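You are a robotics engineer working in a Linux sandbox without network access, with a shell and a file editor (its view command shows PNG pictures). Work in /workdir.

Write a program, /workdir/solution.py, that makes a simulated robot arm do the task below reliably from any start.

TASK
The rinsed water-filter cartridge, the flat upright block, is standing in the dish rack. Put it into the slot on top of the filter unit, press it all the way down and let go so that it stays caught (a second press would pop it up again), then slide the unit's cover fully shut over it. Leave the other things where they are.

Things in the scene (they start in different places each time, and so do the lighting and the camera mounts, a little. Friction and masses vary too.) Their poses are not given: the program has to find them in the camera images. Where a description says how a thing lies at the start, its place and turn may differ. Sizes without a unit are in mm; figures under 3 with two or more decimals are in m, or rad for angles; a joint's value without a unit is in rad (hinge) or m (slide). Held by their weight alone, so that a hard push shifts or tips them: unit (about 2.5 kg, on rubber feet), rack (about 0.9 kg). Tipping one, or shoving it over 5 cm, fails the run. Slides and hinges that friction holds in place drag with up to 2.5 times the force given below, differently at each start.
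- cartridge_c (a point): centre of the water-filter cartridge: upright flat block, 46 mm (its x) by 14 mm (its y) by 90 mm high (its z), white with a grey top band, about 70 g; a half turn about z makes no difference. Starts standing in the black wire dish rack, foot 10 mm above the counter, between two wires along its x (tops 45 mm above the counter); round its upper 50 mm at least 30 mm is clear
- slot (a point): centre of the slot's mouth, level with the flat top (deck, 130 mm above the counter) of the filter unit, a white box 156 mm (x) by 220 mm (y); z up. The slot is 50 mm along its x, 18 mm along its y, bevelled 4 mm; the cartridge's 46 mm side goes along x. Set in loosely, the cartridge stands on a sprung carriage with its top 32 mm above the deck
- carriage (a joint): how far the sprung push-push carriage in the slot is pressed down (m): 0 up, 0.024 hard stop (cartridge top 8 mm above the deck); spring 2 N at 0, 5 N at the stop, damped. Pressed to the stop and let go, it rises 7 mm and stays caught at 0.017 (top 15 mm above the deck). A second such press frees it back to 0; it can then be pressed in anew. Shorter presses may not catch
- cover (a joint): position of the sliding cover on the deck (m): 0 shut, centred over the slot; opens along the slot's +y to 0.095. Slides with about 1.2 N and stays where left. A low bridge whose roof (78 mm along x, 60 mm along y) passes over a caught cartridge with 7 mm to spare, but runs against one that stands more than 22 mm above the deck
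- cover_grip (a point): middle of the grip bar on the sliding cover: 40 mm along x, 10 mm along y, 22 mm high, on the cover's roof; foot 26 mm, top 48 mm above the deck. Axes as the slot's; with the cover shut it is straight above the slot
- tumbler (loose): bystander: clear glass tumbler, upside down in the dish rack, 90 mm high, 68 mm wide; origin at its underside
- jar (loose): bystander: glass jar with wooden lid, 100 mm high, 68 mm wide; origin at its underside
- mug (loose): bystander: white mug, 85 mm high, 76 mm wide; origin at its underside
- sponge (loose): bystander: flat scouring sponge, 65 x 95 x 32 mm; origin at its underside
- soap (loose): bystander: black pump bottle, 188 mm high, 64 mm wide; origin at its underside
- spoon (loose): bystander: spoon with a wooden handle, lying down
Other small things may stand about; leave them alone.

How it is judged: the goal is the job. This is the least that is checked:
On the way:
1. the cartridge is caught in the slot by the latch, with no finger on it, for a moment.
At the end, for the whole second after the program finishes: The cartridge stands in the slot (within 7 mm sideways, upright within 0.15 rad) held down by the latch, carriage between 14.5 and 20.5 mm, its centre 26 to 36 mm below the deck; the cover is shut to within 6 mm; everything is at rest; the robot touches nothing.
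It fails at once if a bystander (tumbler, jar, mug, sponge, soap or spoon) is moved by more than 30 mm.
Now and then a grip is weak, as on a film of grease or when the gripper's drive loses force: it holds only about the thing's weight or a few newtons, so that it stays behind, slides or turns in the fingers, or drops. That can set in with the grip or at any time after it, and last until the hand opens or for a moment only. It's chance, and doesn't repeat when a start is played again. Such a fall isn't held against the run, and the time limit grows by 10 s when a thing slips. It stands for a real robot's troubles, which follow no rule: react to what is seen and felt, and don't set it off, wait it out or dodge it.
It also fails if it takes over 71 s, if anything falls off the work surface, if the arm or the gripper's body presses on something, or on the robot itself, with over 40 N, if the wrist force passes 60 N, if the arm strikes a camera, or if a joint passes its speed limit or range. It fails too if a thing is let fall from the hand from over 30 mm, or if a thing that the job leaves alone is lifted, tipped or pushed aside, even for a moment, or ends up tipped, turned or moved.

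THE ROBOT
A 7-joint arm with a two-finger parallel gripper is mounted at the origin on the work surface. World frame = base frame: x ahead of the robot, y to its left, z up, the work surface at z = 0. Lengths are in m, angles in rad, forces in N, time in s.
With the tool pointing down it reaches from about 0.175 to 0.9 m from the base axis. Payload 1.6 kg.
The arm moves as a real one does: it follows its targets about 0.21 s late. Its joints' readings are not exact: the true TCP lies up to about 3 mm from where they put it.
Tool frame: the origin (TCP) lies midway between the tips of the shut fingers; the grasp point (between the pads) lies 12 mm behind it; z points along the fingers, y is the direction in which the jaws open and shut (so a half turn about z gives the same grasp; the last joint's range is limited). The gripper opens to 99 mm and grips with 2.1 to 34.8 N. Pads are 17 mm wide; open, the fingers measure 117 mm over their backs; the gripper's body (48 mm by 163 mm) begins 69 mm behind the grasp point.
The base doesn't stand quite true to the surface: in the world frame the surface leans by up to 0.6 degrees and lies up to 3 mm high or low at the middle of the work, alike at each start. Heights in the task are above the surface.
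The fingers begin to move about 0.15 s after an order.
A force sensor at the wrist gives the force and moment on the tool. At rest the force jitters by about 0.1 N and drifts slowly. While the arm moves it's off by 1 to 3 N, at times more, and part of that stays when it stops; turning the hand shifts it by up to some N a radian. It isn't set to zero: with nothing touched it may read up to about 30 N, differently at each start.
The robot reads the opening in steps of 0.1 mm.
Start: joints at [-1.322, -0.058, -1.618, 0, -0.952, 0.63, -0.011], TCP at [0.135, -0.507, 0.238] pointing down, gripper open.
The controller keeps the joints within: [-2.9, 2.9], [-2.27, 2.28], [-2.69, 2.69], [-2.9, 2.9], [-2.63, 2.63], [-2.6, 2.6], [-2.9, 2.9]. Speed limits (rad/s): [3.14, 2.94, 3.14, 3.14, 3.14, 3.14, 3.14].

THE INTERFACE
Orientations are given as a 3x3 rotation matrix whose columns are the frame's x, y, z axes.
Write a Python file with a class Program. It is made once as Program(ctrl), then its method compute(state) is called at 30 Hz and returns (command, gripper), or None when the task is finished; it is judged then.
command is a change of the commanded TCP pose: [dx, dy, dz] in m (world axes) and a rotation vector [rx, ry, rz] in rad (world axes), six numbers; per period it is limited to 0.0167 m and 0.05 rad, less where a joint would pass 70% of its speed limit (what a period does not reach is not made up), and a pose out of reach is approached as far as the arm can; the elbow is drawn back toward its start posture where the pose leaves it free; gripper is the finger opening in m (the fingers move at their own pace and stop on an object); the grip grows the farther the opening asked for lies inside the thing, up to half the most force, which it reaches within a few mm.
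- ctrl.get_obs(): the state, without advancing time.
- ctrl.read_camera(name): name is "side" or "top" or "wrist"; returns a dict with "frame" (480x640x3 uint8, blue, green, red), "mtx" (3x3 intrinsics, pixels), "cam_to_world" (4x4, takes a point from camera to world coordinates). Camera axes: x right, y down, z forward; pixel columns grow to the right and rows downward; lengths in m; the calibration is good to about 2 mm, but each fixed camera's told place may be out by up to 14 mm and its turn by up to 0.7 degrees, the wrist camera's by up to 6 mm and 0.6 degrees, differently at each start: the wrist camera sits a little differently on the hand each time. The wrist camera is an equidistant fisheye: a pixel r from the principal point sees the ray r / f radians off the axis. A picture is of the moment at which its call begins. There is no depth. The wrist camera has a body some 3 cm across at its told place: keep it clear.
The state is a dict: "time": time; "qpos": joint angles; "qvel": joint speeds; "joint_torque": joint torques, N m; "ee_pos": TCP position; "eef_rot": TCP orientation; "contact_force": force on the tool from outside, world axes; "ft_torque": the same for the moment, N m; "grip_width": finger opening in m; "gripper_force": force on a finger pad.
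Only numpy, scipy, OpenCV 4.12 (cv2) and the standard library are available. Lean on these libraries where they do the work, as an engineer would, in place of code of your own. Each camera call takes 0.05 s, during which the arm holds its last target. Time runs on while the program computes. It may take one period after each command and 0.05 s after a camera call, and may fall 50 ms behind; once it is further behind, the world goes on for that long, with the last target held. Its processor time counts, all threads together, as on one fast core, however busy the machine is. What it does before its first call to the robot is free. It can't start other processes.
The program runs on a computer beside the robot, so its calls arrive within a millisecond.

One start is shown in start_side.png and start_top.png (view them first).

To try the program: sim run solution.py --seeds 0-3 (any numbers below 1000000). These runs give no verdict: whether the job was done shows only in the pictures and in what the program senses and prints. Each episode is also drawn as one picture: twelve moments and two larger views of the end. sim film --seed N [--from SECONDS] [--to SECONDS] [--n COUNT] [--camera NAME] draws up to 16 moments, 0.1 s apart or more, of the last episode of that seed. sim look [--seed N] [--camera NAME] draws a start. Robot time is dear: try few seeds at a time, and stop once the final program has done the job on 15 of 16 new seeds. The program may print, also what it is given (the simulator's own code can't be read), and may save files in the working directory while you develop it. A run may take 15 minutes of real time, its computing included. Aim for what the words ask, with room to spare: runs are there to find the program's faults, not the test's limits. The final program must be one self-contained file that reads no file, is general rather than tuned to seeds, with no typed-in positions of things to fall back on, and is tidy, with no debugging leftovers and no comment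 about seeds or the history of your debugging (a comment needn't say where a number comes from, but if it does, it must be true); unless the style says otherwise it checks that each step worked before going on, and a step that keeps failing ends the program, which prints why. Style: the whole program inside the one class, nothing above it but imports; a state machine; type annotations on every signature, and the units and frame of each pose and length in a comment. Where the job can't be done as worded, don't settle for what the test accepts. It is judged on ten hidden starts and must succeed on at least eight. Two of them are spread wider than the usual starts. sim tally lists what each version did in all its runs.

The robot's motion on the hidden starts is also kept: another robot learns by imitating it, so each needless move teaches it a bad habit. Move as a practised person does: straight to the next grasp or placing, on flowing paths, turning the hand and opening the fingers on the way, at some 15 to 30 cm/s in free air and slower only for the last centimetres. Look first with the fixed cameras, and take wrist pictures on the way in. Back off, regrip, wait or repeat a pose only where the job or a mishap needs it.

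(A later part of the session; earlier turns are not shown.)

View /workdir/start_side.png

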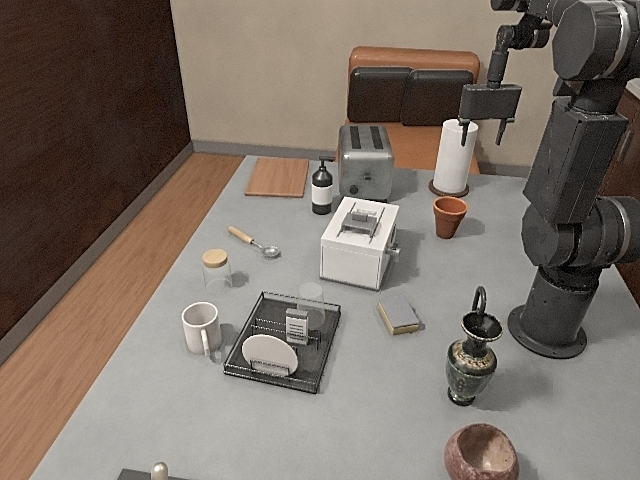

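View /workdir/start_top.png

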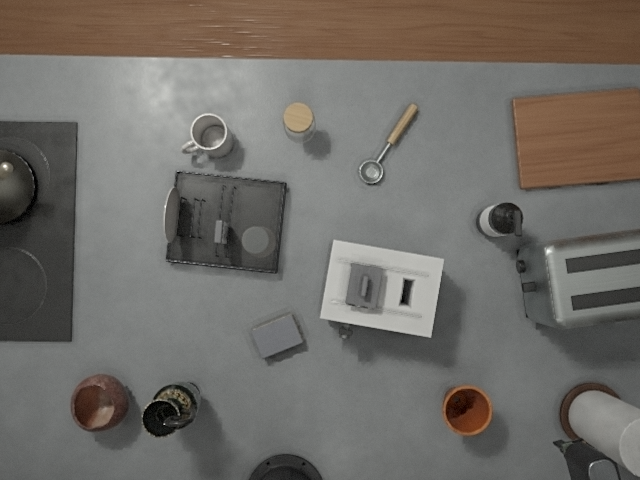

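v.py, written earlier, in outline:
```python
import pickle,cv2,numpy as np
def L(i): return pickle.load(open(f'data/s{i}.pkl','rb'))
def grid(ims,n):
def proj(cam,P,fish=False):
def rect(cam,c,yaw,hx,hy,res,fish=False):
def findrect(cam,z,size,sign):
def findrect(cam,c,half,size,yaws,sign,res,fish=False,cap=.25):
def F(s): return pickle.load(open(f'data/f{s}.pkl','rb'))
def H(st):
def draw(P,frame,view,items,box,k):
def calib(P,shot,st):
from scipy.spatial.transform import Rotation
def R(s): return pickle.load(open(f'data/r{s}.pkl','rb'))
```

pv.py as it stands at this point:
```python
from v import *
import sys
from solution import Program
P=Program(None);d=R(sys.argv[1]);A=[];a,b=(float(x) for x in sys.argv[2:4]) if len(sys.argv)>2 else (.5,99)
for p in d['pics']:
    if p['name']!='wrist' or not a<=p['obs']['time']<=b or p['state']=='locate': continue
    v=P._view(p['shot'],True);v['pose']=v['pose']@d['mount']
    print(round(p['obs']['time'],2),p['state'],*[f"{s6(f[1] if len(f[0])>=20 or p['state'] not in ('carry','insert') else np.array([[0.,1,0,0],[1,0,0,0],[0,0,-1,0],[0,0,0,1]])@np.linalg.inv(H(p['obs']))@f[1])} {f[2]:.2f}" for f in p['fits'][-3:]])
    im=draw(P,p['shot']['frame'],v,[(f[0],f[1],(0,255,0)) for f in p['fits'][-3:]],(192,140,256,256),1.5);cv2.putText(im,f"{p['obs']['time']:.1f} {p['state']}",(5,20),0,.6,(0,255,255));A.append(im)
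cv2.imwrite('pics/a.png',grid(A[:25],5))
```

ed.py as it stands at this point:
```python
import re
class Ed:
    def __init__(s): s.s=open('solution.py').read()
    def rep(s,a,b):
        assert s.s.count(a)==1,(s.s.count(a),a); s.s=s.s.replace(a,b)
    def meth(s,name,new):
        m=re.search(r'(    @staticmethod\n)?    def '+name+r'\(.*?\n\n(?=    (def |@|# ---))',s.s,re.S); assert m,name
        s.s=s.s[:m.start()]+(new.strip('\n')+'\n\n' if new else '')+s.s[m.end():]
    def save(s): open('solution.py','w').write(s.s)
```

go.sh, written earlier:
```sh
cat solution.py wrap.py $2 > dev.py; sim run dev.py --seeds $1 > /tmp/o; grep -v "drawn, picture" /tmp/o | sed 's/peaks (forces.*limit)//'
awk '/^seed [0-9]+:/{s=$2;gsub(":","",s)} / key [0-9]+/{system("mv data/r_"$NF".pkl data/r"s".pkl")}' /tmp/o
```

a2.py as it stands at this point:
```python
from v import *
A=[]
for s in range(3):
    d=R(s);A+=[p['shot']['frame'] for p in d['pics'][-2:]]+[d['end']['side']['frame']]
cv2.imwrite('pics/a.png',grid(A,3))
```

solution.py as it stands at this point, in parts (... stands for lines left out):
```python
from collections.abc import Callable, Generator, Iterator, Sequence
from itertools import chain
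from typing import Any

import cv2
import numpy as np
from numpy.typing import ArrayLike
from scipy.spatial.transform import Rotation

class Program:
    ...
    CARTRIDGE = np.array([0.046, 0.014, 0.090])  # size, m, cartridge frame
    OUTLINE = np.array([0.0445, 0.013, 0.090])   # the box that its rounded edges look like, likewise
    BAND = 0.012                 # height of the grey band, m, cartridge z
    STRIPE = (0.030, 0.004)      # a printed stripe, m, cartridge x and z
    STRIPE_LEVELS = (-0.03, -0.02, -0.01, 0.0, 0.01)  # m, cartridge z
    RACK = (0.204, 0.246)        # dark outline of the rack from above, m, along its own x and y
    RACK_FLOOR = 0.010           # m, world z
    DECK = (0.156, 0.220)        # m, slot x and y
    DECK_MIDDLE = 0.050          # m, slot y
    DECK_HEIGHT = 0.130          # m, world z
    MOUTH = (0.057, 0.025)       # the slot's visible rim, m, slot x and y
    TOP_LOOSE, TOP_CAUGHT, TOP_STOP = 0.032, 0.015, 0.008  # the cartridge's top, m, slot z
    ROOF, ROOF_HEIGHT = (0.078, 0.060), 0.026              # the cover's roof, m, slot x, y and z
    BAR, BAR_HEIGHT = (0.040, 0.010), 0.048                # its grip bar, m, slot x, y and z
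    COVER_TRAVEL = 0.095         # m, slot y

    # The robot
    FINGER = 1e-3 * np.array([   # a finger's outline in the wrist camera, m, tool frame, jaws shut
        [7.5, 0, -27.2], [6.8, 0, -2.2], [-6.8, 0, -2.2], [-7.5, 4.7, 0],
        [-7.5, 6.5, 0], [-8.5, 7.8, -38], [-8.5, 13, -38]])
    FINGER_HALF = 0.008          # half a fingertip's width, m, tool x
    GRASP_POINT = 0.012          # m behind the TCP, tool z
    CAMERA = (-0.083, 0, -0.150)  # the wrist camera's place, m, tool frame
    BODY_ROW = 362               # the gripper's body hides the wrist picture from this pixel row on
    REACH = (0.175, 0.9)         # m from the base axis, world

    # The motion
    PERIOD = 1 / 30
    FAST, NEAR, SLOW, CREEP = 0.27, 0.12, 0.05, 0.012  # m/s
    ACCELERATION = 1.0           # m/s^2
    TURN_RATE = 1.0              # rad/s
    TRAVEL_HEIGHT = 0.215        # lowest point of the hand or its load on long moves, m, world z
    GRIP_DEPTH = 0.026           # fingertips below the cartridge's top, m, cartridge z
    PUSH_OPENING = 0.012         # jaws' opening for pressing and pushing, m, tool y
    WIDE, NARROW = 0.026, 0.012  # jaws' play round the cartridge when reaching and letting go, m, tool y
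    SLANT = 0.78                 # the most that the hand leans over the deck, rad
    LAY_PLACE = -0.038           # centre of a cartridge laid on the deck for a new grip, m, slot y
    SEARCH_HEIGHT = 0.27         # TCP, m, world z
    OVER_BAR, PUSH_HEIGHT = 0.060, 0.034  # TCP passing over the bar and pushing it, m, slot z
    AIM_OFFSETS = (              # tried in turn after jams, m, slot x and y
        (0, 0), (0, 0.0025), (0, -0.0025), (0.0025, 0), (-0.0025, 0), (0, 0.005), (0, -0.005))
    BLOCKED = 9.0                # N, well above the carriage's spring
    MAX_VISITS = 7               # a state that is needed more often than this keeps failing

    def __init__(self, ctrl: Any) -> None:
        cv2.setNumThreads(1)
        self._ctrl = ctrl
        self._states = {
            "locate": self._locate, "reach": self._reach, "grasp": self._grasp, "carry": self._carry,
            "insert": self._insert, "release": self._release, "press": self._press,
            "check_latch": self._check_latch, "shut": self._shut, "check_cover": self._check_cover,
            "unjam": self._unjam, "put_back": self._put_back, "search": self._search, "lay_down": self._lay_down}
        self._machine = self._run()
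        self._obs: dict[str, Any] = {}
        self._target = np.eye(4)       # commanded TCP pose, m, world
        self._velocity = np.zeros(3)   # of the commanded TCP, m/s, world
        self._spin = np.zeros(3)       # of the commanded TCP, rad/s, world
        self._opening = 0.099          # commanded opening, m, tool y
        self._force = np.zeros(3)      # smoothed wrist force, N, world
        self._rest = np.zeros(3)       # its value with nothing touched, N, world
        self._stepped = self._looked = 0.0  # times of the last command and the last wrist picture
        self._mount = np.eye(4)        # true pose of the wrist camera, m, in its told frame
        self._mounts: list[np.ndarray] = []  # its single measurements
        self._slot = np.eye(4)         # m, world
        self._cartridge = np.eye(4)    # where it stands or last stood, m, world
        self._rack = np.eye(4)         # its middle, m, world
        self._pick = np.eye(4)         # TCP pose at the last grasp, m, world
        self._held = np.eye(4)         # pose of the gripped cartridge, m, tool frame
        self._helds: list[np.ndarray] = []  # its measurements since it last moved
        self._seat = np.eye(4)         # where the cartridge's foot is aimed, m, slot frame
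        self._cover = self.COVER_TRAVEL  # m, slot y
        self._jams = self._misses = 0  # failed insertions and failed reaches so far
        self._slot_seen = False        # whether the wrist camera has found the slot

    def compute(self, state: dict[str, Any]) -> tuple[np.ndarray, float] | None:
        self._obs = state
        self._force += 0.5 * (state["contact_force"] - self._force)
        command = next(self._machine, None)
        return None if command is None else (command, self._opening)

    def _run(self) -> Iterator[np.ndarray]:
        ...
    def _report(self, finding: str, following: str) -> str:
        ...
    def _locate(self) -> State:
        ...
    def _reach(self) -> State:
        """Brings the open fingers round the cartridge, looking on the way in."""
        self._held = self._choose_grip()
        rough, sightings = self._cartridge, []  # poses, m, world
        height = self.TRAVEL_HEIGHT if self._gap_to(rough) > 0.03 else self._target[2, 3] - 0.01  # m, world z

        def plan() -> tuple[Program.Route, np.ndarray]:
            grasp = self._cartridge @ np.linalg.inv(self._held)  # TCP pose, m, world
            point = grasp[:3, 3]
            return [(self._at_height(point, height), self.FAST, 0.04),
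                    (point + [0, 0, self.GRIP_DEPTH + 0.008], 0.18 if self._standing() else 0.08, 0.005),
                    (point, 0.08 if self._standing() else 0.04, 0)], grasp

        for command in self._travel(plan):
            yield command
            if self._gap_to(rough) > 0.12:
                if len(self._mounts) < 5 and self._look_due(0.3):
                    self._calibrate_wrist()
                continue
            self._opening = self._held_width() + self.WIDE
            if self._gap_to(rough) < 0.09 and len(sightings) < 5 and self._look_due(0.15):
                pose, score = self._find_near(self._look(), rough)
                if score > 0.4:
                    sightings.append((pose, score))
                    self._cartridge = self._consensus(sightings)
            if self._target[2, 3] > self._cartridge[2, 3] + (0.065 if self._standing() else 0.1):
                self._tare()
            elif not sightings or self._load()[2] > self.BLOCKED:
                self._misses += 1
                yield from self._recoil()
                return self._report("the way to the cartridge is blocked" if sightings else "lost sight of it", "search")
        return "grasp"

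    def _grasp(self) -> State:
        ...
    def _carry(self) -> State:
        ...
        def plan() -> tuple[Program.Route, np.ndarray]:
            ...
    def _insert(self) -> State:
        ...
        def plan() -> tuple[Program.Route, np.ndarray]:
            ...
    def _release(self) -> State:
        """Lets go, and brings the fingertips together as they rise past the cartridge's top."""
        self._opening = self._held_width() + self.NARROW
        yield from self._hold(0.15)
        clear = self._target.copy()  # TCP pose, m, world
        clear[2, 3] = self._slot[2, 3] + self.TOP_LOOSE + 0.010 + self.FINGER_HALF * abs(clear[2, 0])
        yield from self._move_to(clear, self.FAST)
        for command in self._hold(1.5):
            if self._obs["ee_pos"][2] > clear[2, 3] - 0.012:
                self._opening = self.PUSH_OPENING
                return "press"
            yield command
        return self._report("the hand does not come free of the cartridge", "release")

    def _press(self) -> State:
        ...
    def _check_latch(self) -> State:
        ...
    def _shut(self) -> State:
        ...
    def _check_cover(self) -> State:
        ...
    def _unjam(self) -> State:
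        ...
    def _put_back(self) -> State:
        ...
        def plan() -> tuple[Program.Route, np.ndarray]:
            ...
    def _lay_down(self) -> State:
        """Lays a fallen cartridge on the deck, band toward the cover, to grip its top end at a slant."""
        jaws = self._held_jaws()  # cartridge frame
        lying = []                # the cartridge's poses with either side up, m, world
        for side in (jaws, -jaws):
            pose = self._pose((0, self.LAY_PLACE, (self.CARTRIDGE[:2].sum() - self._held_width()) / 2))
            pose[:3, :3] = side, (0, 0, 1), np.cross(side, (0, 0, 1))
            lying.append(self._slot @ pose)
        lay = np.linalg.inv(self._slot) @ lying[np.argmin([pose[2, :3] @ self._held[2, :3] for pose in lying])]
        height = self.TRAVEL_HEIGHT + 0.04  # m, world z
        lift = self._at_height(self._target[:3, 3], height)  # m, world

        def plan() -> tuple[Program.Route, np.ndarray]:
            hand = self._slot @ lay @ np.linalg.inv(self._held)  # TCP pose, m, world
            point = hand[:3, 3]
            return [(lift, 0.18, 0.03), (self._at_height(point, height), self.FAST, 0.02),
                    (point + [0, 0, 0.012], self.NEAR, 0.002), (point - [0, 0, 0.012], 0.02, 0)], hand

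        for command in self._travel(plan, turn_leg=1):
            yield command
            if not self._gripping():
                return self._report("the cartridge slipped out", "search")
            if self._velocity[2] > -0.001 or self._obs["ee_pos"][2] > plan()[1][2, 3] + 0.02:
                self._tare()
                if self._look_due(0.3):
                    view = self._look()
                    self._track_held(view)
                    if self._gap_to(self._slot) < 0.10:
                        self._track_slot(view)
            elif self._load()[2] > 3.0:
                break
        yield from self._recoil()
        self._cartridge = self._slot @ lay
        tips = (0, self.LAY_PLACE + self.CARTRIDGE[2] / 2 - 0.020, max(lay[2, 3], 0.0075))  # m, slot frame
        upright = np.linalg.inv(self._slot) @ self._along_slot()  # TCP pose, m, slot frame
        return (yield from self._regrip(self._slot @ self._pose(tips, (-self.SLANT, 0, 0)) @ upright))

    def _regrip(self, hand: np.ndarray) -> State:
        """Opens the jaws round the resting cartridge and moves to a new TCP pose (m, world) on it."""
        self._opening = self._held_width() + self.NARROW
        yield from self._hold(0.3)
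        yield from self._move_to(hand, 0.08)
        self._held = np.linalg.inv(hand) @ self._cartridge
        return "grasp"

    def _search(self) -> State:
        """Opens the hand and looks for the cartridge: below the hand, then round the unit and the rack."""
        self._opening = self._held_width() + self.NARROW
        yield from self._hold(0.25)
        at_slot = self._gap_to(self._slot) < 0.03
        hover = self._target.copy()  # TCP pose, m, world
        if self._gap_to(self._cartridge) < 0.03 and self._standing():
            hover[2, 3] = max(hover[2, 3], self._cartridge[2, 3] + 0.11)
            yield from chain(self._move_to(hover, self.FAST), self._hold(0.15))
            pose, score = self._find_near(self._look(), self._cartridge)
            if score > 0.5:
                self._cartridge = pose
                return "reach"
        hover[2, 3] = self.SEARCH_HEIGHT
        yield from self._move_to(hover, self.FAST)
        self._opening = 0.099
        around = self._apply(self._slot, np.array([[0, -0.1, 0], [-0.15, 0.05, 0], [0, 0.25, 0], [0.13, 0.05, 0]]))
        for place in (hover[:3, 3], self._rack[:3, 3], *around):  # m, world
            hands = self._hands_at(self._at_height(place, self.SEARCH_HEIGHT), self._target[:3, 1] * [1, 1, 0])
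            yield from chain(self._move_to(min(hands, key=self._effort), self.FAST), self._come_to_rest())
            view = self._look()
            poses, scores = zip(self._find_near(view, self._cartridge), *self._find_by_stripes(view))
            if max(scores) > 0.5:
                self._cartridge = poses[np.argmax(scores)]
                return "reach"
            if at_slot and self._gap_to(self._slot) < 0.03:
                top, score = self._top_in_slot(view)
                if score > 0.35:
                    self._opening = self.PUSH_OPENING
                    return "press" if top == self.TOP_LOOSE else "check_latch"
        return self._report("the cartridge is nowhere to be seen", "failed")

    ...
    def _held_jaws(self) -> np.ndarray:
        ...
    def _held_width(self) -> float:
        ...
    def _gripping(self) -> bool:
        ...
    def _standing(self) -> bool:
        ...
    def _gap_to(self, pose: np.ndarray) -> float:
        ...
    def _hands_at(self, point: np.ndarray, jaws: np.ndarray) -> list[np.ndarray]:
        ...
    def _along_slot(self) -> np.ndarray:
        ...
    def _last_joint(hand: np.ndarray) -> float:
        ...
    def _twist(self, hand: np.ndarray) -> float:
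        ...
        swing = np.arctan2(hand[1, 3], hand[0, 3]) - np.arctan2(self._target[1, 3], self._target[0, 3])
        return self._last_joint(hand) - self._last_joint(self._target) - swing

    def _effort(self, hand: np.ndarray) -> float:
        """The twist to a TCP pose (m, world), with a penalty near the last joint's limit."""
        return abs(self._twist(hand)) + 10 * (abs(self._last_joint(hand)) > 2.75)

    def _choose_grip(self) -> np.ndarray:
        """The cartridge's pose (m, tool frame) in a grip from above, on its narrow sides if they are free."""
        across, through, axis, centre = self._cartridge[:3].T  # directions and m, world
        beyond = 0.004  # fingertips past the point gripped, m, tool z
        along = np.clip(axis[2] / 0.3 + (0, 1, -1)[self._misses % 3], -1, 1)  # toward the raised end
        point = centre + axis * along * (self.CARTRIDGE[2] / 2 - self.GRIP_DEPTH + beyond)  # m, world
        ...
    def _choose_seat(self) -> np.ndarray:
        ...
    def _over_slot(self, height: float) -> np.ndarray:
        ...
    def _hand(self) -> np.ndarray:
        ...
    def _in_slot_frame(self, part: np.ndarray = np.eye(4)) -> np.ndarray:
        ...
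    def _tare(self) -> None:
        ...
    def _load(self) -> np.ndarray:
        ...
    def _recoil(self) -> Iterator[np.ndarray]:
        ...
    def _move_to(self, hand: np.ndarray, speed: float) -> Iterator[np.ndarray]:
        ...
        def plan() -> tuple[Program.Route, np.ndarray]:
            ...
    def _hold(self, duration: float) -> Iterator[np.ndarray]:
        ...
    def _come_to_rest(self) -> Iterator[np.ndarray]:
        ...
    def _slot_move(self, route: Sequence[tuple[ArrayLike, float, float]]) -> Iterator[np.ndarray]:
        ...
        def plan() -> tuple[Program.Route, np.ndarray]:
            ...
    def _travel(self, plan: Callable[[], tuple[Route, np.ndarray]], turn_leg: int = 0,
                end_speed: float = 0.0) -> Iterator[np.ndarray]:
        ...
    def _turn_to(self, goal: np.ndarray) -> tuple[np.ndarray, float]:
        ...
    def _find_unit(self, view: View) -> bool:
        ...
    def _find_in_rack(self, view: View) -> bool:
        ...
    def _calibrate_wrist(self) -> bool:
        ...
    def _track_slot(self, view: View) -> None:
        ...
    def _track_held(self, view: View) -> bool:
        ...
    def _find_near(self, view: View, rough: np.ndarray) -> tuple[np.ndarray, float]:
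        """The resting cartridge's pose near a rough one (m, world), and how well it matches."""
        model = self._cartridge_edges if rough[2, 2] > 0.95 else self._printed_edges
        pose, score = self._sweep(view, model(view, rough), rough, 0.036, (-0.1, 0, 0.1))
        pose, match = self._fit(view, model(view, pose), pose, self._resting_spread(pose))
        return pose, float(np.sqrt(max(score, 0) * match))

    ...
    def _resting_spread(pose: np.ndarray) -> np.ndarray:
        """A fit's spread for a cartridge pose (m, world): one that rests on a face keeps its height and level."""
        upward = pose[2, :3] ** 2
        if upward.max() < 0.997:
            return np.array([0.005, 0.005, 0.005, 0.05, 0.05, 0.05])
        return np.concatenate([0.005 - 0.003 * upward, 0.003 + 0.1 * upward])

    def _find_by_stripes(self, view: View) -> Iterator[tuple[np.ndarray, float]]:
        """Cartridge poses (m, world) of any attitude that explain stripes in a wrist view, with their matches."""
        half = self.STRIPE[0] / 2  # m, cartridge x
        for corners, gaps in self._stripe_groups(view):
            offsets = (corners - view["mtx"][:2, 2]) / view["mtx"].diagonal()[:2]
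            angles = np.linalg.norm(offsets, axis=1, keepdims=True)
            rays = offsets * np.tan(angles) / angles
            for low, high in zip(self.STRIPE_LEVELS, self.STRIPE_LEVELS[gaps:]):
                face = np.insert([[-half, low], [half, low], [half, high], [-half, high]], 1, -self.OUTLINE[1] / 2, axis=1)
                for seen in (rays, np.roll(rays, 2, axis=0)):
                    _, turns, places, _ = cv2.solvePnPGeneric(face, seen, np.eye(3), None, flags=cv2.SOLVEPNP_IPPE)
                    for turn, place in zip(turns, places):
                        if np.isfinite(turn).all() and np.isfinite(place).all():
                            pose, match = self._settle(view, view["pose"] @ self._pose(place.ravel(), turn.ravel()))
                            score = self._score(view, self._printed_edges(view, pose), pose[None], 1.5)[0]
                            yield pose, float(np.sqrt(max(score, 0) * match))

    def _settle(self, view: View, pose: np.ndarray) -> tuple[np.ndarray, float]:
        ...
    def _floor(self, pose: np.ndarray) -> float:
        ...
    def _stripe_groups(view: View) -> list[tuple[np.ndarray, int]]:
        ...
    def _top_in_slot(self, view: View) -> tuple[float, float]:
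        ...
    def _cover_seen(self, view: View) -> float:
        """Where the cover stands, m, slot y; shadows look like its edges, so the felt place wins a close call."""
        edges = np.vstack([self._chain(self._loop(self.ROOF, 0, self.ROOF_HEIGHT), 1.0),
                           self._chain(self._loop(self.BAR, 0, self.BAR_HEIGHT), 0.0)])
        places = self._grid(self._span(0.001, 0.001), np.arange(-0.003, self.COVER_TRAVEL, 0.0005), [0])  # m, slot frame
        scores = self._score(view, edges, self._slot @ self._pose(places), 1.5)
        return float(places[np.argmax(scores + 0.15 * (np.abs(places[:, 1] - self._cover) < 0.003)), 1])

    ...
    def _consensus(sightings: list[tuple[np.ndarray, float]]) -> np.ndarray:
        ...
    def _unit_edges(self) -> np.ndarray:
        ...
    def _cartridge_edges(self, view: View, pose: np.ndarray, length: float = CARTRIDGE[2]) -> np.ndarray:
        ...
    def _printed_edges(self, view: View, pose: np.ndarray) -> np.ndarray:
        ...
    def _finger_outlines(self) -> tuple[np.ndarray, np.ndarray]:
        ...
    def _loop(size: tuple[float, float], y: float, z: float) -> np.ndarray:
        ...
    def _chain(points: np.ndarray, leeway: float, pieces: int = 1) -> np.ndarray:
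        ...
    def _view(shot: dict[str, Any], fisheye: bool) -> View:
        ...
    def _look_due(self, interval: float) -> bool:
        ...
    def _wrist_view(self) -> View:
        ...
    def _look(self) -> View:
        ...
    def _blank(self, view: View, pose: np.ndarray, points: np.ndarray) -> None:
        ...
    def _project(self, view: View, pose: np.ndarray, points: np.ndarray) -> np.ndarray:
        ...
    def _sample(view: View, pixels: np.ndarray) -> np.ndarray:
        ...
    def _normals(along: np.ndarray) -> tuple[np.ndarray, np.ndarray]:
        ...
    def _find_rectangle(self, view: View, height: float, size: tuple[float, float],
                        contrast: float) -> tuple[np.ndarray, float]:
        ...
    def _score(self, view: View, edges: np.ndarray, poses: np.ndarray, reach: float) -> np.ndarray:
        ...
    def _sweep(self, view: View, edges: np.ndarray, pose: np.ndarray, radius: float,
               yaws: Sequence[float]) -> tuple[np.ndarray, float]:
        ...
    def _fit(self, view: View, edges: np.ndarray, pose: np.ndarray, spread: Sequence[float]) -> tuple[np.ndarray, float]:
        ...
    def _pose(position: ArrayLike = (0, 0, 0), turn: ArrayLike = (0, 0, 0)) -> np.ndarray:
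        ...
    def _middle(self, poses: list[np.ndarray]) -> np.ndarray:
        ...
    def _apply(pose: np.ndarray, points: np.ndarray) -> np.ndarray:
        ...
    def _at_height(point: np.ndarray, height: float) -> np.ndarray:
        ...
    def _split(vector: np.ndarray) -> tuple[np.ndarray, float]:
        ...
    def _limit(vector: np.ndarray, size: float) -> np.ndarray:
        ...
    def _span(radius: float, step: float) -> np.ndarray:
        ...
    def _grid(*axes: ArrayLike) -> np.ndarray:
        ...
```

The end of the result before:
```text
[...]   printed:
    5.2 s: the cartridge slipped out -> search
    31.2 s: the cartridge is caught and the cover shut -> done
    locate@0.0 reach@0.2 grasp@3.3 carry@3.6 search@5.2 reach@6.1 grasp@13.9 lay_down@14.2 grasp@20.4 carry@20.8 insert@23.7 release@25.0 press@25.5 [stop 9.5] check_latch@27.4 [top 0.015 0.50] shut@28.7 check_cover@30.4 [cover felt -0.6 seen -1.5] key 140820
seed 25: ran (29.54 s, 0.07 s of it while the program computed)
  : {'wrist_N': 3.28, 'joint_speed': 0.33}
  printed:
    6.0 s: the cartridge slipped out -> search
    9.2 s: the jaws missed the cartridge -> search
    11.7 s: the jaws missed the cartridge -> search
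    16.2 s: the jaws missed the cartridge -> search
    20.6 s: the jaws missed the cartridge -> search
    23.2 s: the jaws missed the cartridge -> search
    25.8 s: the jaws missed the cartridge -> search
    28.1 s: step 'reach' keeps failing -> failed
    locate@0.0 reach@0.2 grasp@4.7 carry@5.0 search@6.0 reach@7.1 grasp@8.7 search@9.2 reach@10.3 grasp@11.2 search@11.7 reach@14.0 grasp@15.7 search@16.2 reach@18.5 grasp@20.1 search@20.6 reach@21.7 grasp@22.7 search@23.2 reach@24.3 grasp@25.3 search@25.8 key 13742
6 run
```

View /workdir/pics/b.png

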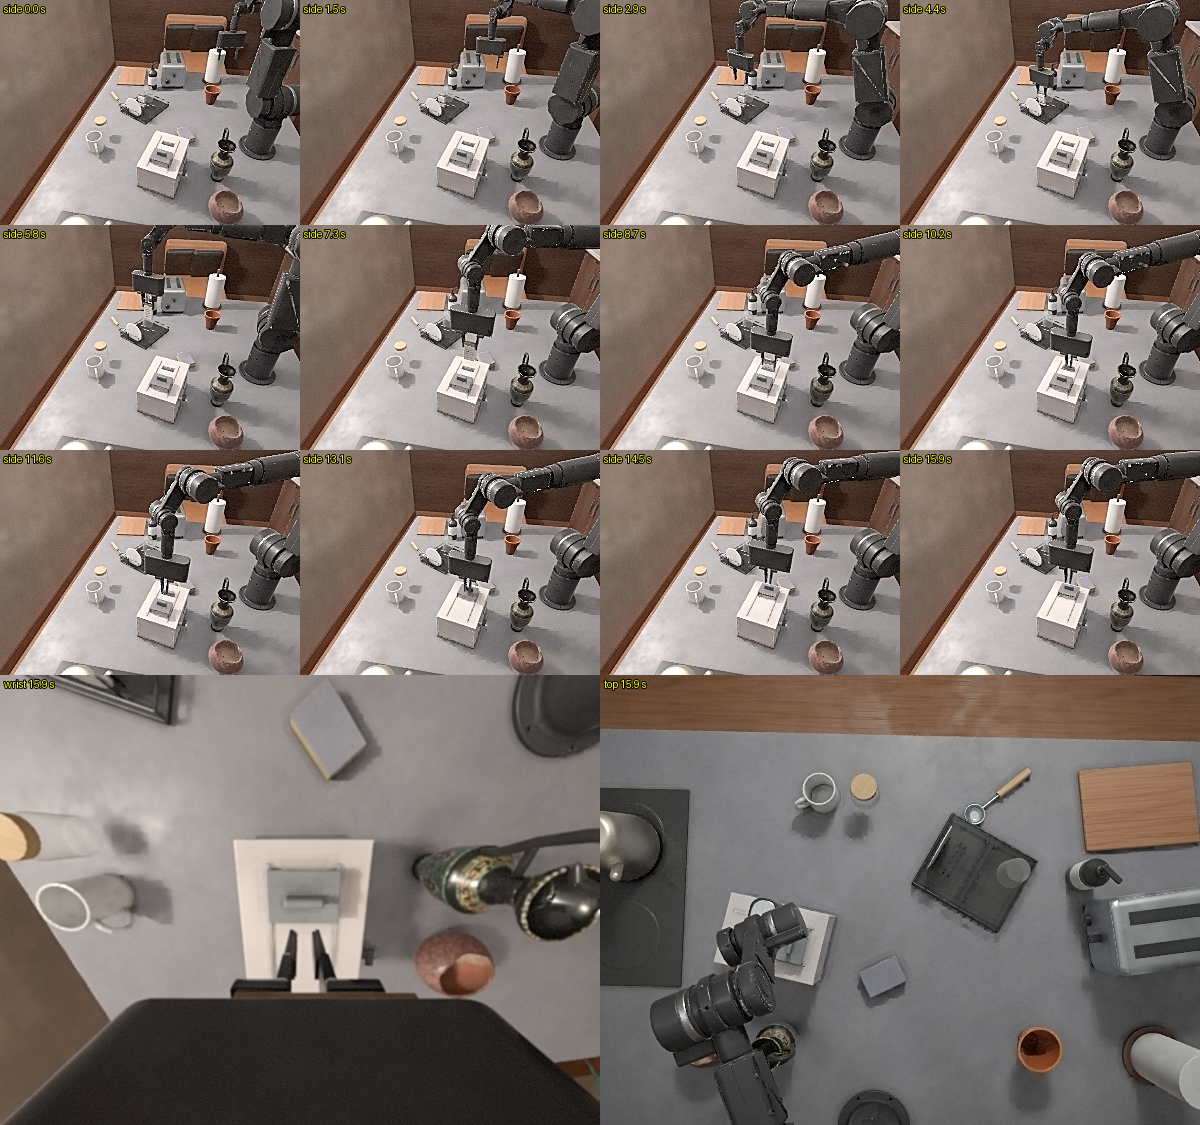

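```bash
cd /workdir; cat > ends.py <<'E'
import sys,glob,os
from v import *
A=[]
for s in sys.argv[1:]:
    im=cv2.imread(max(glob.glob(f'pics/film_*_{s}.png'),key=os.path.getmtime))[675:];im=cv2.resize(im,None,fx=.8,fy=.8,interpolation=cv2.INTER_AREA);cv2.putText(im,s,(10,340),0,1,(0,255,255),2);A.append(im)
cv2.imwrite('pics/b.png',grid(A,2))
E
python3 ends.py 20 22 23 25; for s in 21 22 24 25; do cp data/r$s.pkl data/rd$s.pkl; done; python3 pv.py 25 6 16 | cut -c1-150; cat > a2.py <<'E'
from v import *
A=[]
for s in (22,25):
    d=R(s);A+=[p['shot']['frame'][:400] for p in d['pics'] if p['state']=='search'][:6]
cv2.imwrite('pics/a.png',grid(A,3))
E
python3 a2.py
```

View /workdir/pics/b.png

View /workdir/pics/a.png

```text
6.41 search [400.5 276.8  57.4  -0.   -0.   10.3] 0.22
7.06 search [388.5 278.3  57.2  -0.   -0.    9.7] 0.46
7.28 reach [388.5 278.7  57.2  -0.   -0.    8.9] 0.50
7.49 reach [377.  277.2  57.   -0.   -0.   10.1] 0.46
7.71 reach [378.1 277.8  57.2  -0.   -0.    9.4] 0.51
7.92 reach [377.7 276.2  57.3  -0.   -0.1   6.6] 0.52
8.14 reach [394.  259.9  57.9  -0.   -0.    9.5] 0.45
10.22 search [381.4 276.3  57.   -0.   -0.    5.1] 0.51
10.44 reach [381.2 276.4  56.6   0.   -0.    4.1] 0.52
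10.66 reach [381.5 274.9  56.1   0.   -0.    5.9] 0.36
10.88 reach [368.3 308.8  59.   -0.1  -0.1   9.5] 0.47
11.09 reach [385.4 313.3  57.2   0.   -0.   10.1] 0.42
12.78 search [392.3 277.4  55.1   0.1  -0.    4. ] 0.38
13.96 search [408.  285.   55.6   0.   -0.1   6.2] 0.65
14.18 reach [405.  284.9  55.5  -0.   -0.1   9.5] 0.60
14.39 reach [410.8 286.   55.6  -0.   -0.1   9.1] 0.63
14.61 reach [397.5 283.3  55.6   0.1  -0.1   9.7] 0.64
14.82 reach [388.9 280.5  55.6   0.   -0.1  11.2] 0.49
15.04 reach [389.2 277.5  57.5  -0.1  -0.1   3.1] 0.64
```

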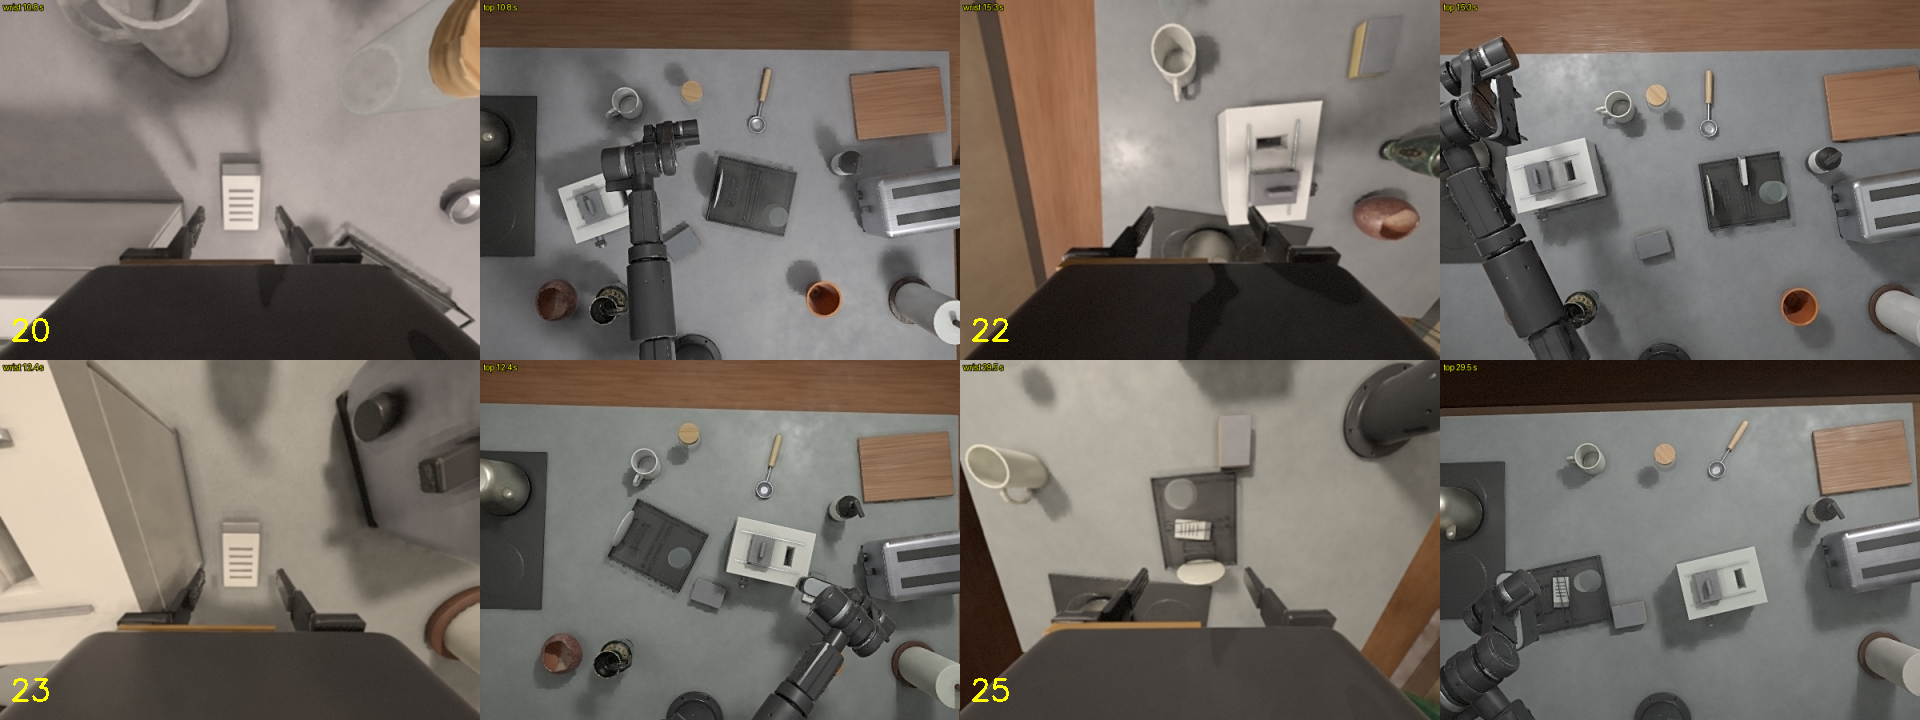

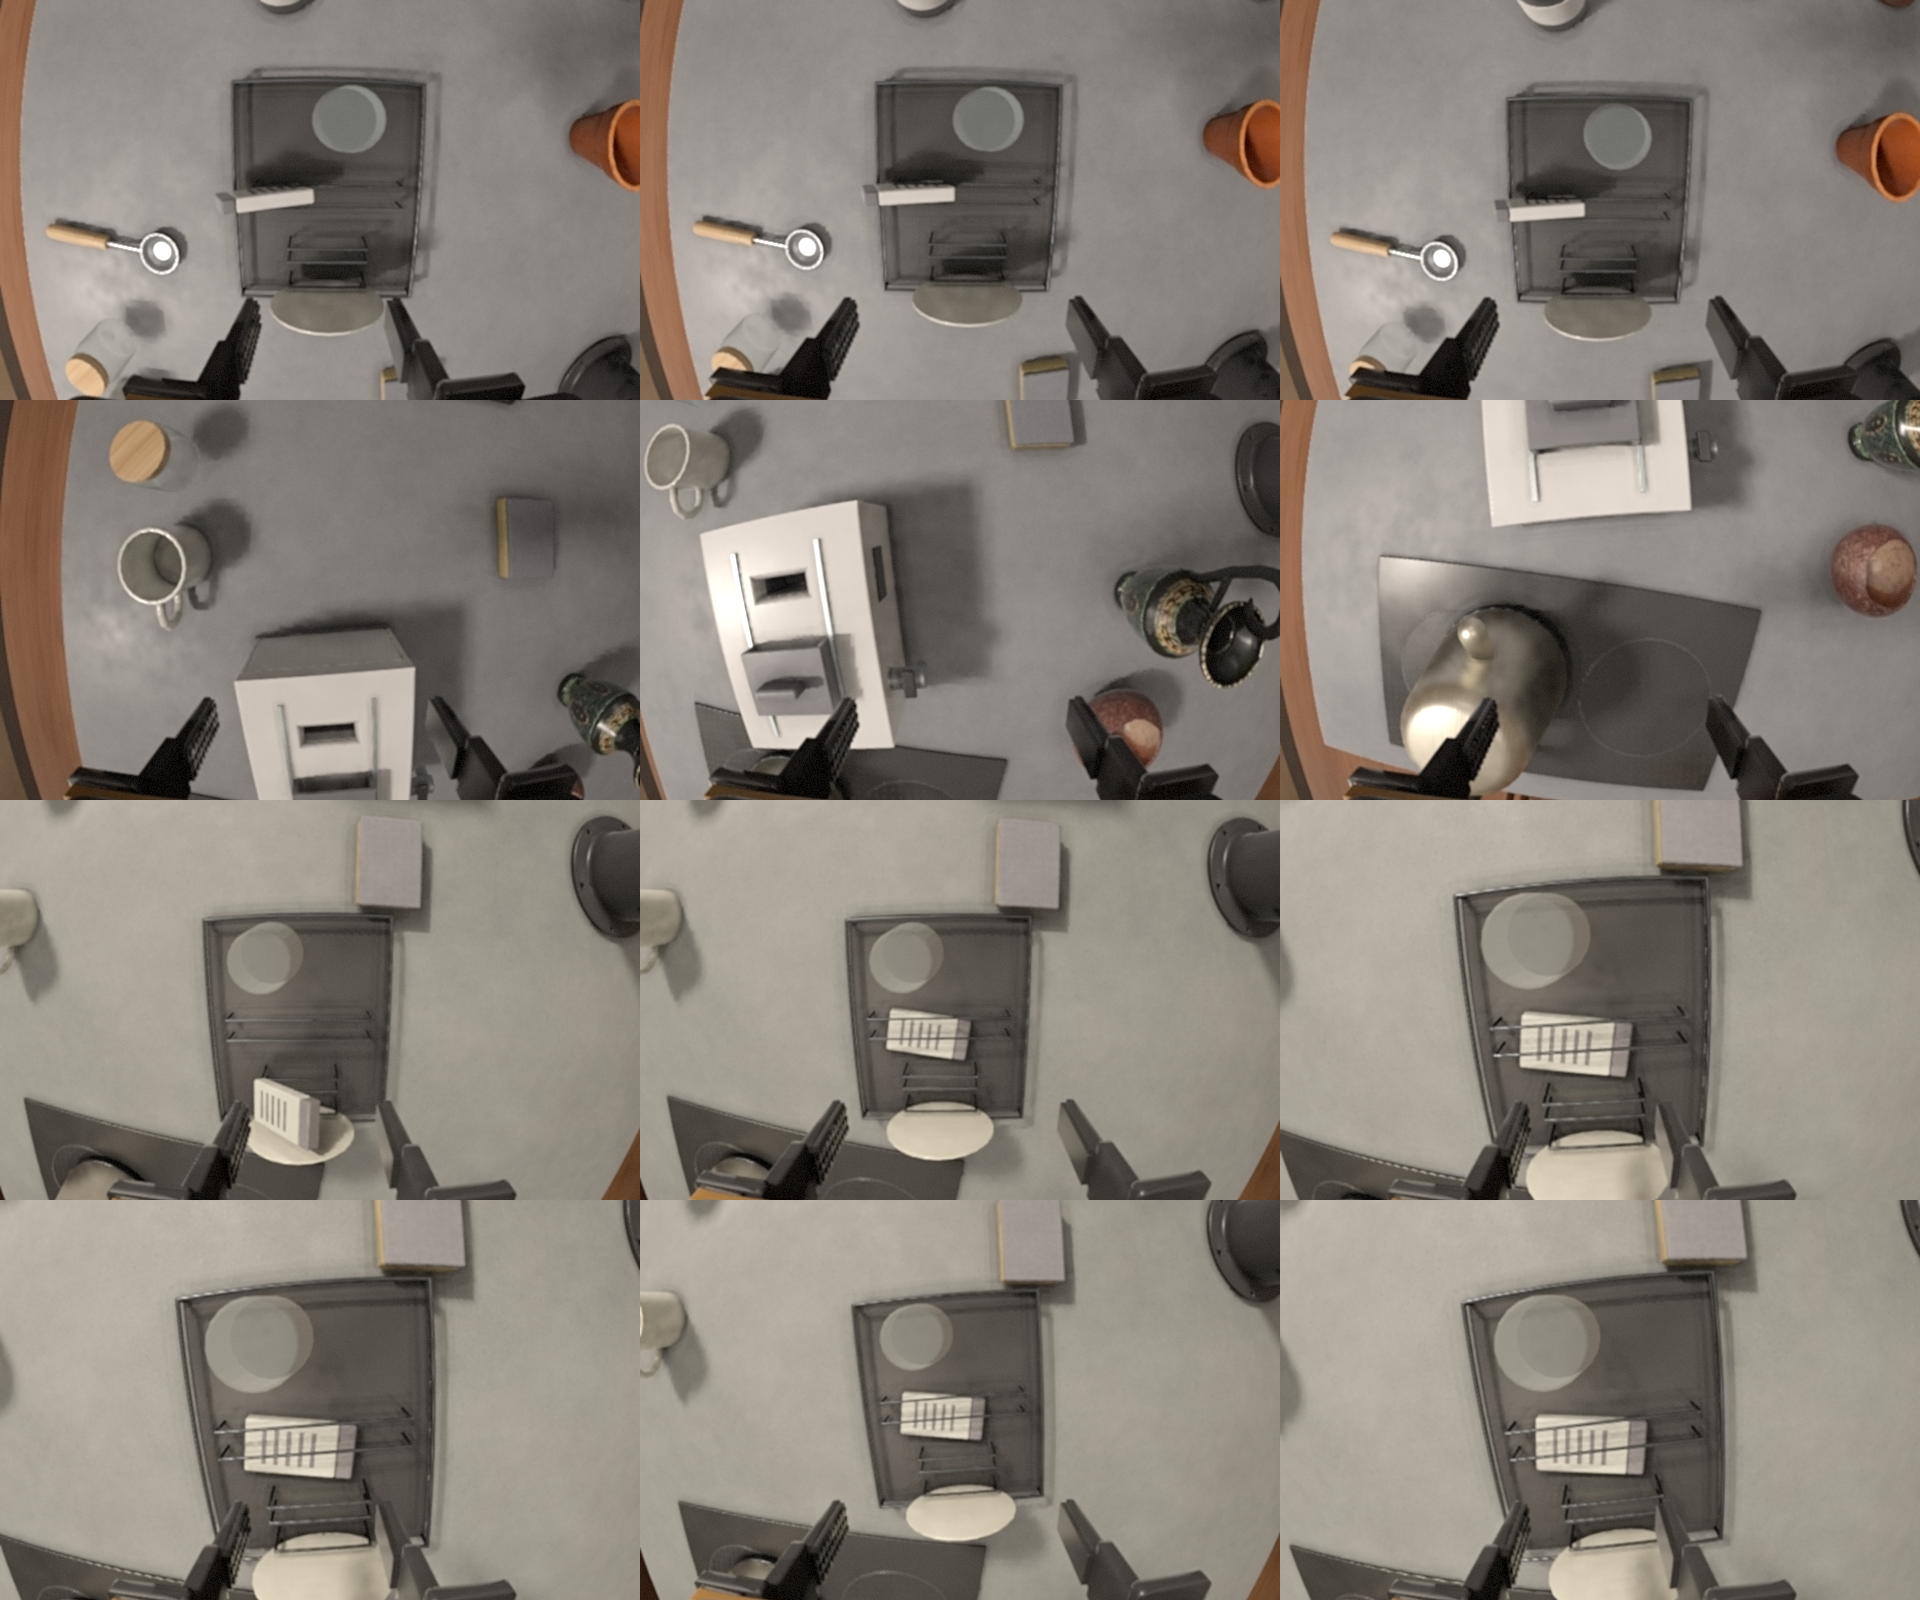

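```bash
cd /workdir; cat > e5.py <<'E'
from ed import Ed
e=Ed()
e.rep('''self._chain(self._loop(self.ROOF, 0, self.ROOF_HEIGHT), 1.0),''','''self._chain(self._loop(self.ROOF, 0, self.ROOF_HEIGHT)[::-1], 0.7),''')
e.rep("self.BAR_HEIGHT), 0.0)])","self.BAR_HEIGHT), 0.5)])")
e.rep("TURN_RATE = 1.0 ","TURN_RATE = 1.2 ")
e.rep('''        self._held = self._choose_grip()
''','''        if not self._choose_grip():
            return self._report("the cartridge lies too close to the unit to be gripped", "failed")
''')
e.rep('''0.18 if self._standing() else 0.08, 0.005),
                    (point, 0.08 if self._standing() else 0.04, 0)], grasp''','''0.18 if in_place else 0.04, 0.005),
                    (point, 0.08 if in_place else 0.03, 0)], grasp''')
e.rep('''        height = self.TRAVEL_HEIGHT if self._gap_to(rough) > 0.03 else self._target[2, 3] - 0.01  # m, world z
''','''        in_place = self._standing() and np.linalg.norm(rough[:2, 3] - self._rack[:2, 3]) < self.RACK[0] / 2
        height = min(self.TRAVEL_HEIGHT, self._target[2, 3] - 0.01)  # m, world z
''')
e.rep('''            if self._target[2, 3] > self._cartridge[2, 3] + (0.065 if self._standing() else 0.1):
                self._tare()
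            elif not sightings or self._load()[2] > self.BLOCKED:
                self._misses += 1
                yield from self._recoil()
                return self._report("the way to the cartridge is blocked" if sightings else "lost sight of it", "search")
''','''            close = self._target[2, 3] < self._cartridge[2, 3] + 0.065
            if not close and (in_place or self._target[2, 3] > height - 0.02):
                self._tare()
            blocked = self._load()[2] > (self.BLOCKED if in_place else 5.0)
            if blocked or (close and not sightings and self._gap_to(rough) < 0.03):
                self._misses += 1
                yield from self._recoil()
                return self._report("the cartridge is " + ("obstructed" if blocked else "not seen there"), "search")
''')
e.meth('_choose_grip','''
    def _choose_grip(self) -> bool:
        """Sets the grip to take, if there is room for one: from above, and by choice on the narrow sides."""
        across, through, axis, centre = self._cartridge[:3].T  # directions and m, world
        raised = 1.0 if self._standing() else np.clip(axis[2] / 0.3 + (0, 1, -1)[self._misses % 3], -1, 1)
        point = centre + axis * raised * (self.CARTRIDGE[2] / 2 - self.GRIP_DEPTH + 0.004)  # m, world
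        ways = [(across, 0.004, 0)]  # the jaws' direction, fingertips past the point (m, tool z), cost
        if abs(across[2]) > 0.7:
            ways = [(through, -0.013, 0)]
        elif abs(axis[2]) < 0.2:
            ways.append((axis, 0.004, 8))
        options = []
        for (jaws, past, cost), lean in product(ways, (0, -0.4, 0.4)):
            for hand in self._hands_at(centre if jaws is axis else point, jaws):
                hand = hand @ self._pose((0, 0, past - self.FINGER_HALF * abs(lean)), (0, lean, 0))
                camera_over_foot = not self._standing() and hand[:3, 0] @ axis > 0.3
                if self._clear_of_unit(hand):
                    options.append((cost + 10 * abs(lean) + 2 * camera_over_foot + self._effort(hand), hand))
        if options:
            self._held = np.linalg.inv(min(options, key=itemgetter(0))[1]) @ self._cartridge
        return bool(options)

    def _clear_of_unit(self, hand: np.ndarray) -> bool:
        """Whether the gripper's body and the camera miss the unit and its cover at a TCP pose (m, world)."""
        body = self._grid(np.linspace(-0.5, 0.5, 3), np.linspace(-0.5, 0.5, 9), (-1, -2)) * self.BODY  # m, tool frame
        camera = self._grid(*[(-0.015, 0.015)] * 3) + self.CAMERA                                      # m, tool frame
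        x, y, z = self._apply(np.linalg.inv(self._slot) @ hand, np.vstack([body, camera])).T           # m, slot frame
        boxes = ((self.DECK, self.DECK_MIDDLE, 0.0), (self.ROOF, self._cover, self.BAR_HEIGHT))
        return all(np.max([abs(x) - size[0] / 2, abs(y - middle) - size[1] / 2, z - top], axis=0).min() > 0.01
                   for size, middle, top in boxes)
''')
e.rep("from itertools import chain\n","from itertools import chain, product\nfrom operator import itemgetter\n")
e.rep("    CAMERA = (","    BODY = (0.048, 0.163, 0.081)  # the gripper body's size and its distance behind the TCP, m, tool frame\n    CAMERA = (")
e.rep('''        jaws = self._held_jaws()  # cartridge frame
        lying = []                # the cartridge's poses with either side up, m, world
        for side in (jaws, -jaws):
            pose = self._pose((0, self.LAY_PLACE, (self.CARTRIDGE[:2].sum() - self._held_width()) / 2))
            pose[:3, :3] = side, (0, 0, 1), np.cross(side, (0, 0, 1))
            lying.append(self._slot @ pose)
        lay = np.linalg.inv(self._slot) @ lying[np.argmin([pose[2, :3] @ self._held[2, :3] for pose in lying])]
''','''        face = np.abs(self._held[2, :2]).argmax()
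        up = -np.sign(self._held[2, face]) * np.eye(3)[face]  # the side toward the hand, cartridge frame
        lay = self._pose((0, self.LAY_PLACE, self.CARTRIDGE[face] / 2))  # the cartridge's pose, m, slot frame
        lay[:3, :3] = np.cross((0, 0, 1), up), (0, 0, 1), up
''')
e.rep('''        self._opening = self._held_width() + self.NARROW
        yield from self._hold(0.3)
        yield from self._move_to(hand, 0.08)
        self._held = np.linalg.inv(hand) @ self._cartridge
''','''        self._opening = self._held_width() + self.NARROW
        yield from self._hold(0.3)
        self._held = np.linalg.inv(hand) @ self._cartridge
        if hand[:3, 1] @ self._target[:3, 1] < 0.9:  # the jaws change sides, so they go over the cartridge
            over = self._pose((0, 0, 0.06))  # m, world
            yield from self._move_to(over @ self._target, self.FAST)
            self._opening = self._held_width() + self.NARROW
            yield from self._move_to(over @ hand, self.FAST)
        yield from self._move_to(hand, 0.08)
''')
e.rep("(command, self._opening)","(command, min(self._opening, self.OPEN))")
e.rep("self._opening = 0.099          #","self._opening = self.OPEN      #")
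e.rep("self._opening = 0.099\n","self._opening = self.OPEN\n")
e.rep("    FINGER_HALF = ","    OPEN = 0.099                 # the jaws' widest opening, m, tool y\n    FINGER_HALF = ")
e.rep('''            poses, scores = zip(self._find_near(view, self._cartridge), *self._find_by_stripes(view))
            if max(scores) > 0.5:
                self._cartridge = poses[np.argmax(scores)]
''','''            sightings = [self._find_near(view, self._cartridge), *self._find_by_stripes(view), *self._find_tipped(view)]
            pose, score = max(sightings, key=itemgetter(1))
            if score > 0.55:
                self._cartridge = pose
''')
e.rep("            if score > 0.5:\n                self._cartridge = pose","            if score > 0.55:\n                self._cartridge = pose")
e.rep('''        model = self._cartridge_edges if rough[2, 2] > 0.95 else self._printed_edges''','''        model = self._printed_edges if abs(rough[2, 1]) > 0.4 else self._cartridge_edges''')
e.rep('''    def _find_by_stripes(''','''    def _find_tipped(self, view: View) -> Iterator[tuple[np.ndarray, float]]:
        """Poses (m, world) of a cartridge tipped sideways between the rack's wires, with their matches."""
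        if self._gap_to(self._rack) > 0.1:
            return
        for tilt in self._span(1.56, 0.12):
            height = (self.CARTRIDGE[2] * (np.cos(tilt) - 1) + self.CARTRIDGE[0] * abs(np.sin(tilt))) / 2  # m, rack z
            poses = self._rack @ self._pose(self._grid(self._span(0.1, 0.0025), self._span(0.03, 0.0025), [height]),
                                            (0, tilt, 0))
            pose = poses[self._score(view, self._cartridge_edges(view, poses[len(poses) // 2]), poses, 2.0).argmax()]
            edges = self._cartridge_edges(view, pose)
            pose, match = self._fit(view, edges, pose, self._resting_spread(pose))
            yield pose, float(np.sqrt(max(self._score(view, edges, pose[None], 2.0)[0], 0) * match))

    def _find_by_stripes(''')
e.rep("SEARCH_HEIGHT = 0.27","SEARCH_HEIGHT = 0.28")
e.save()
E
python3 e5.py; cat > a7.py <<'E'
from v import *
import time,sys
from solution import Program
class C:
    def read_camera(s,n): return s.p['shot']
    def get_obs(s): return s.p['obs']
c=C();P=Program(c)
def use(p): c.p=p;P._obs=p['obs']
for s in sys.argv[1:]:
    d=R(s);P._mount=d['mount'];P._slot=d['log'][-1]['slot'];P._find_in_rack(P._view(d['pics'][0]['shot'],False));print(s)
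    for p in [p for p in d['pics'] if p['state']=='search'][:5]:
        use(p);v=P._look();o=[]
        for r in ([P._find_near(v,P._cartridge)],list(P._find_by_stripes(v)),list(P._find_tipped(v))):
            k,m=max(r,key=lambda x:x[1],default=(np.eye(4),0));o.append(f"{m:.2f} {(k[:3,3]*1e3).round()} {k[2,:3].round(2)}")
        print(*o,sep=' | ')
E
python3 a7.py d22 d25 flip2; sh go.sh 20 drop.py;  sh go.sh 22-23 drop.py; sh go.sh 26-27 drop.py
```

```text
d22
0.37 [ 558. -228.   55.] [0. 0. 1.] | 0.00 [0. 0. 0.] [0. 0. 1.] | 0.62 [ 586. -230.   52.] [-0.88  0.01  0.48]
0.44 [ 558. -227.   55.] [0. 0. 1.] | 0.00 [0. 0. 0.] [0. 0. 1.] | 0.70 [ 585. -230.   41.] [-0.95  0.03  0.3 ]
0.38 [ 560. -229.   56.] [-0.  0.  1.] | 0.00 [0. 0. 0.] [0. 0. 1.] | 0.70 [ 585. -231.   42.] [-0.95 -0.02  0.32]
0.00 [ 487. -277.   55.] [0. 0. 1.] | 0.00 [0. 0. 0.] [0. 0. 1.] | 0.00 [0. 0. 0.] [0. 0. 1.]
0.00 [ 487. -277.   55.] [0. 0. 1.] | 0.00 [0. 0. 0.] [0. 0. 1.] | 0.00 [0. 0. 0.] [0. 0. 1.]
d25
0.29 [342. 268.  55.] [ 0. -0.  1.] | 0.73 [386. 345.  94.] [ 0.18 -0.64  0.75] | 0.53 [316. 262.  59.] [-0.19  0.    0.98]
0.50 [377. 277.  55.] [0. 0. 1.] | 0.00 [0. 0. 0.] [0. 0. 1.] | 0.58 [397. 294.  37.] [ 1.   -0.01  0.09]
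0.52 [381. 277.  55.] [-0.  0.  1.] | 0.00 [0. 0. 0.] [0. 0. 1.] | 0.58 [450. 273.  59.] [0.38 0.01 0.93]
0.49 [382. 277.  55.] [-0.  0.  1.] | 0.00 [0. 0. 0.] [0. 0. 1.] | 0.56 [397. 285.  38.] [ 0.99 -0.    0.12]
0.58 [377. 280.  55.] [ 0. -0.  1.] | 0.00 [0. 0. 0.] [0. 0. 1.] | 0.58 [376. 279.  59.] [-0.09  0.    1.  ]
flip2
0.74 [418.  75.  56.] [0. 0. 1.] | 0.00 [0. 0. 0.] [0. 0. 1.] | 0.85 [418.  75.  56.] [0. 0. 1.]
0.75 [417.  75.  56.] [0. 0. 1.] | 0.00 [0. 0. 0.] [0. 0. 1.] | 0.84 [417.  75.  56.] [0. 0. 1.]
seed 20: ran (16.51 s, 0.24 s of it while the program computed)
  : {'wrist_N': 1.9, 'joint_speed': 0.26}
  printed:
    5.5 s: the cartridge slipped out -> search
    15.1 s: the cartridge is nowhere to be seen -> failed
    locate@0.0 reach@0.2 grasp@3.5 carry@3.8 search@5.5 key 323399
1 run
seed 22: ran (36.98 s, 0.29 s of it while the program computed)
  : {'wrist_N': 10.8, 'joint_speed': 0.38}
  printed:
    4.7 s: the cartridge slipped out -> search
    22.2 s: the cartridge sticks -> unjam
    24.2 s: the cartridge sticks -> unjam
    26.3 s: the cartridge sticks -> unjam
    28.4 s: the cartridge sticks -> unjam
    30.4 s: the cartridge sticks -> unjam
    32.3 s: the cartridge sticks -> unjam
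    34.1 s: the cartridge sticks -> unjam
    35.5 s: step 'insert' keeps failing -> failed
    locate@0.0 reach@0.2 grasp@3.4 carry@3.8 search@4.7 reach@5.9 grasp@11.8 lay_down@12.1 grasp@18.0 carry@18.4 insert@21.5 unjam@22.2 insert@23.6 unjam@24.2 insert@25.6 unjam@26.3 insert@27.6 unjam@28.4 insert@29.7 unjam@30.4 insert@31.8 unjam@32.3 insert@33.6 unjam@34.1 key 110695
seed 23: ran (30.51 s, 0.19 s of it while the program computed)
  : {'wrist_N': 13.83, 'joint_speed': 0.39}
  printed:
    7.4 s: the cartridge slipped out -> search
    29.1 s: the cartridge is caught and the cover shut -> done
    locate@0.0 reach@0.2 grasp@4.5 carry@4.8 search@7.4 reach@8.5 grasp@11.6 lay_down@11.9 grasp@18.5 carry@18.9 insert@21.6 release@22.9 press@23.4 [stop 9.0] check_latch@25.3 [top 0.015 0.50] shut@26.6 check_cover@28.2 [cover felt -0.1 seen -0.5] key 325643
2 run
seed 26: stopped at 43.77 s: the program stopped with an error, or used up its computing time (43.77 s, 0.38 s of it while the program computed)
  : {'wrist_N': 28.07, 'joint_speed': 0.43}
  printed:
    Traceback (most recent call last):
      File "/workdir/dev.py", line 1073, in compute
        pickle.dump(dict(pics=s.pics,log=s.log,mount=s._mount,end={n:s.c.read_camera(n) for n in('top','side','wrist')}),open(f'data/r_{key}.pkl','wb'));print(*s.seq,'key',key)
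        ~~~~~~~~~~~^^^^^^^^^^^^^^^^^^^^^^^^^^^^^^^^^^^^^^^^^^^^^^^^^^^^^^^^^^^^^^^^^^^^^^^^^^^^^^^^^^^^^^^^^^^^^^^^^^^^^^^^^^^^^^^^^^^^^^^^^^^^^^^^^^^^^
    OSError: [Errno 27] File too large
    6.0 s: the cartridge slipped out -> search
    19.7 s: the jaws missed the cartridge -> search
    43.6 s: the cartridge is caught and the cover shut -> done
seed 27: ran (17.56 s, 0.39 s of it while the program computed)
  : {'wrist_N': 1.61, 'joint_speed': 0.38}
  printed:
    4.8 s: the cartridge slipped out -> search
    16.1 s: the cartridge is nowhere to be seen -> failed
    locate@0.0 reach@0.2 grasp@3.7 carry@4.0 search@4.8 key 943404
2 run
```

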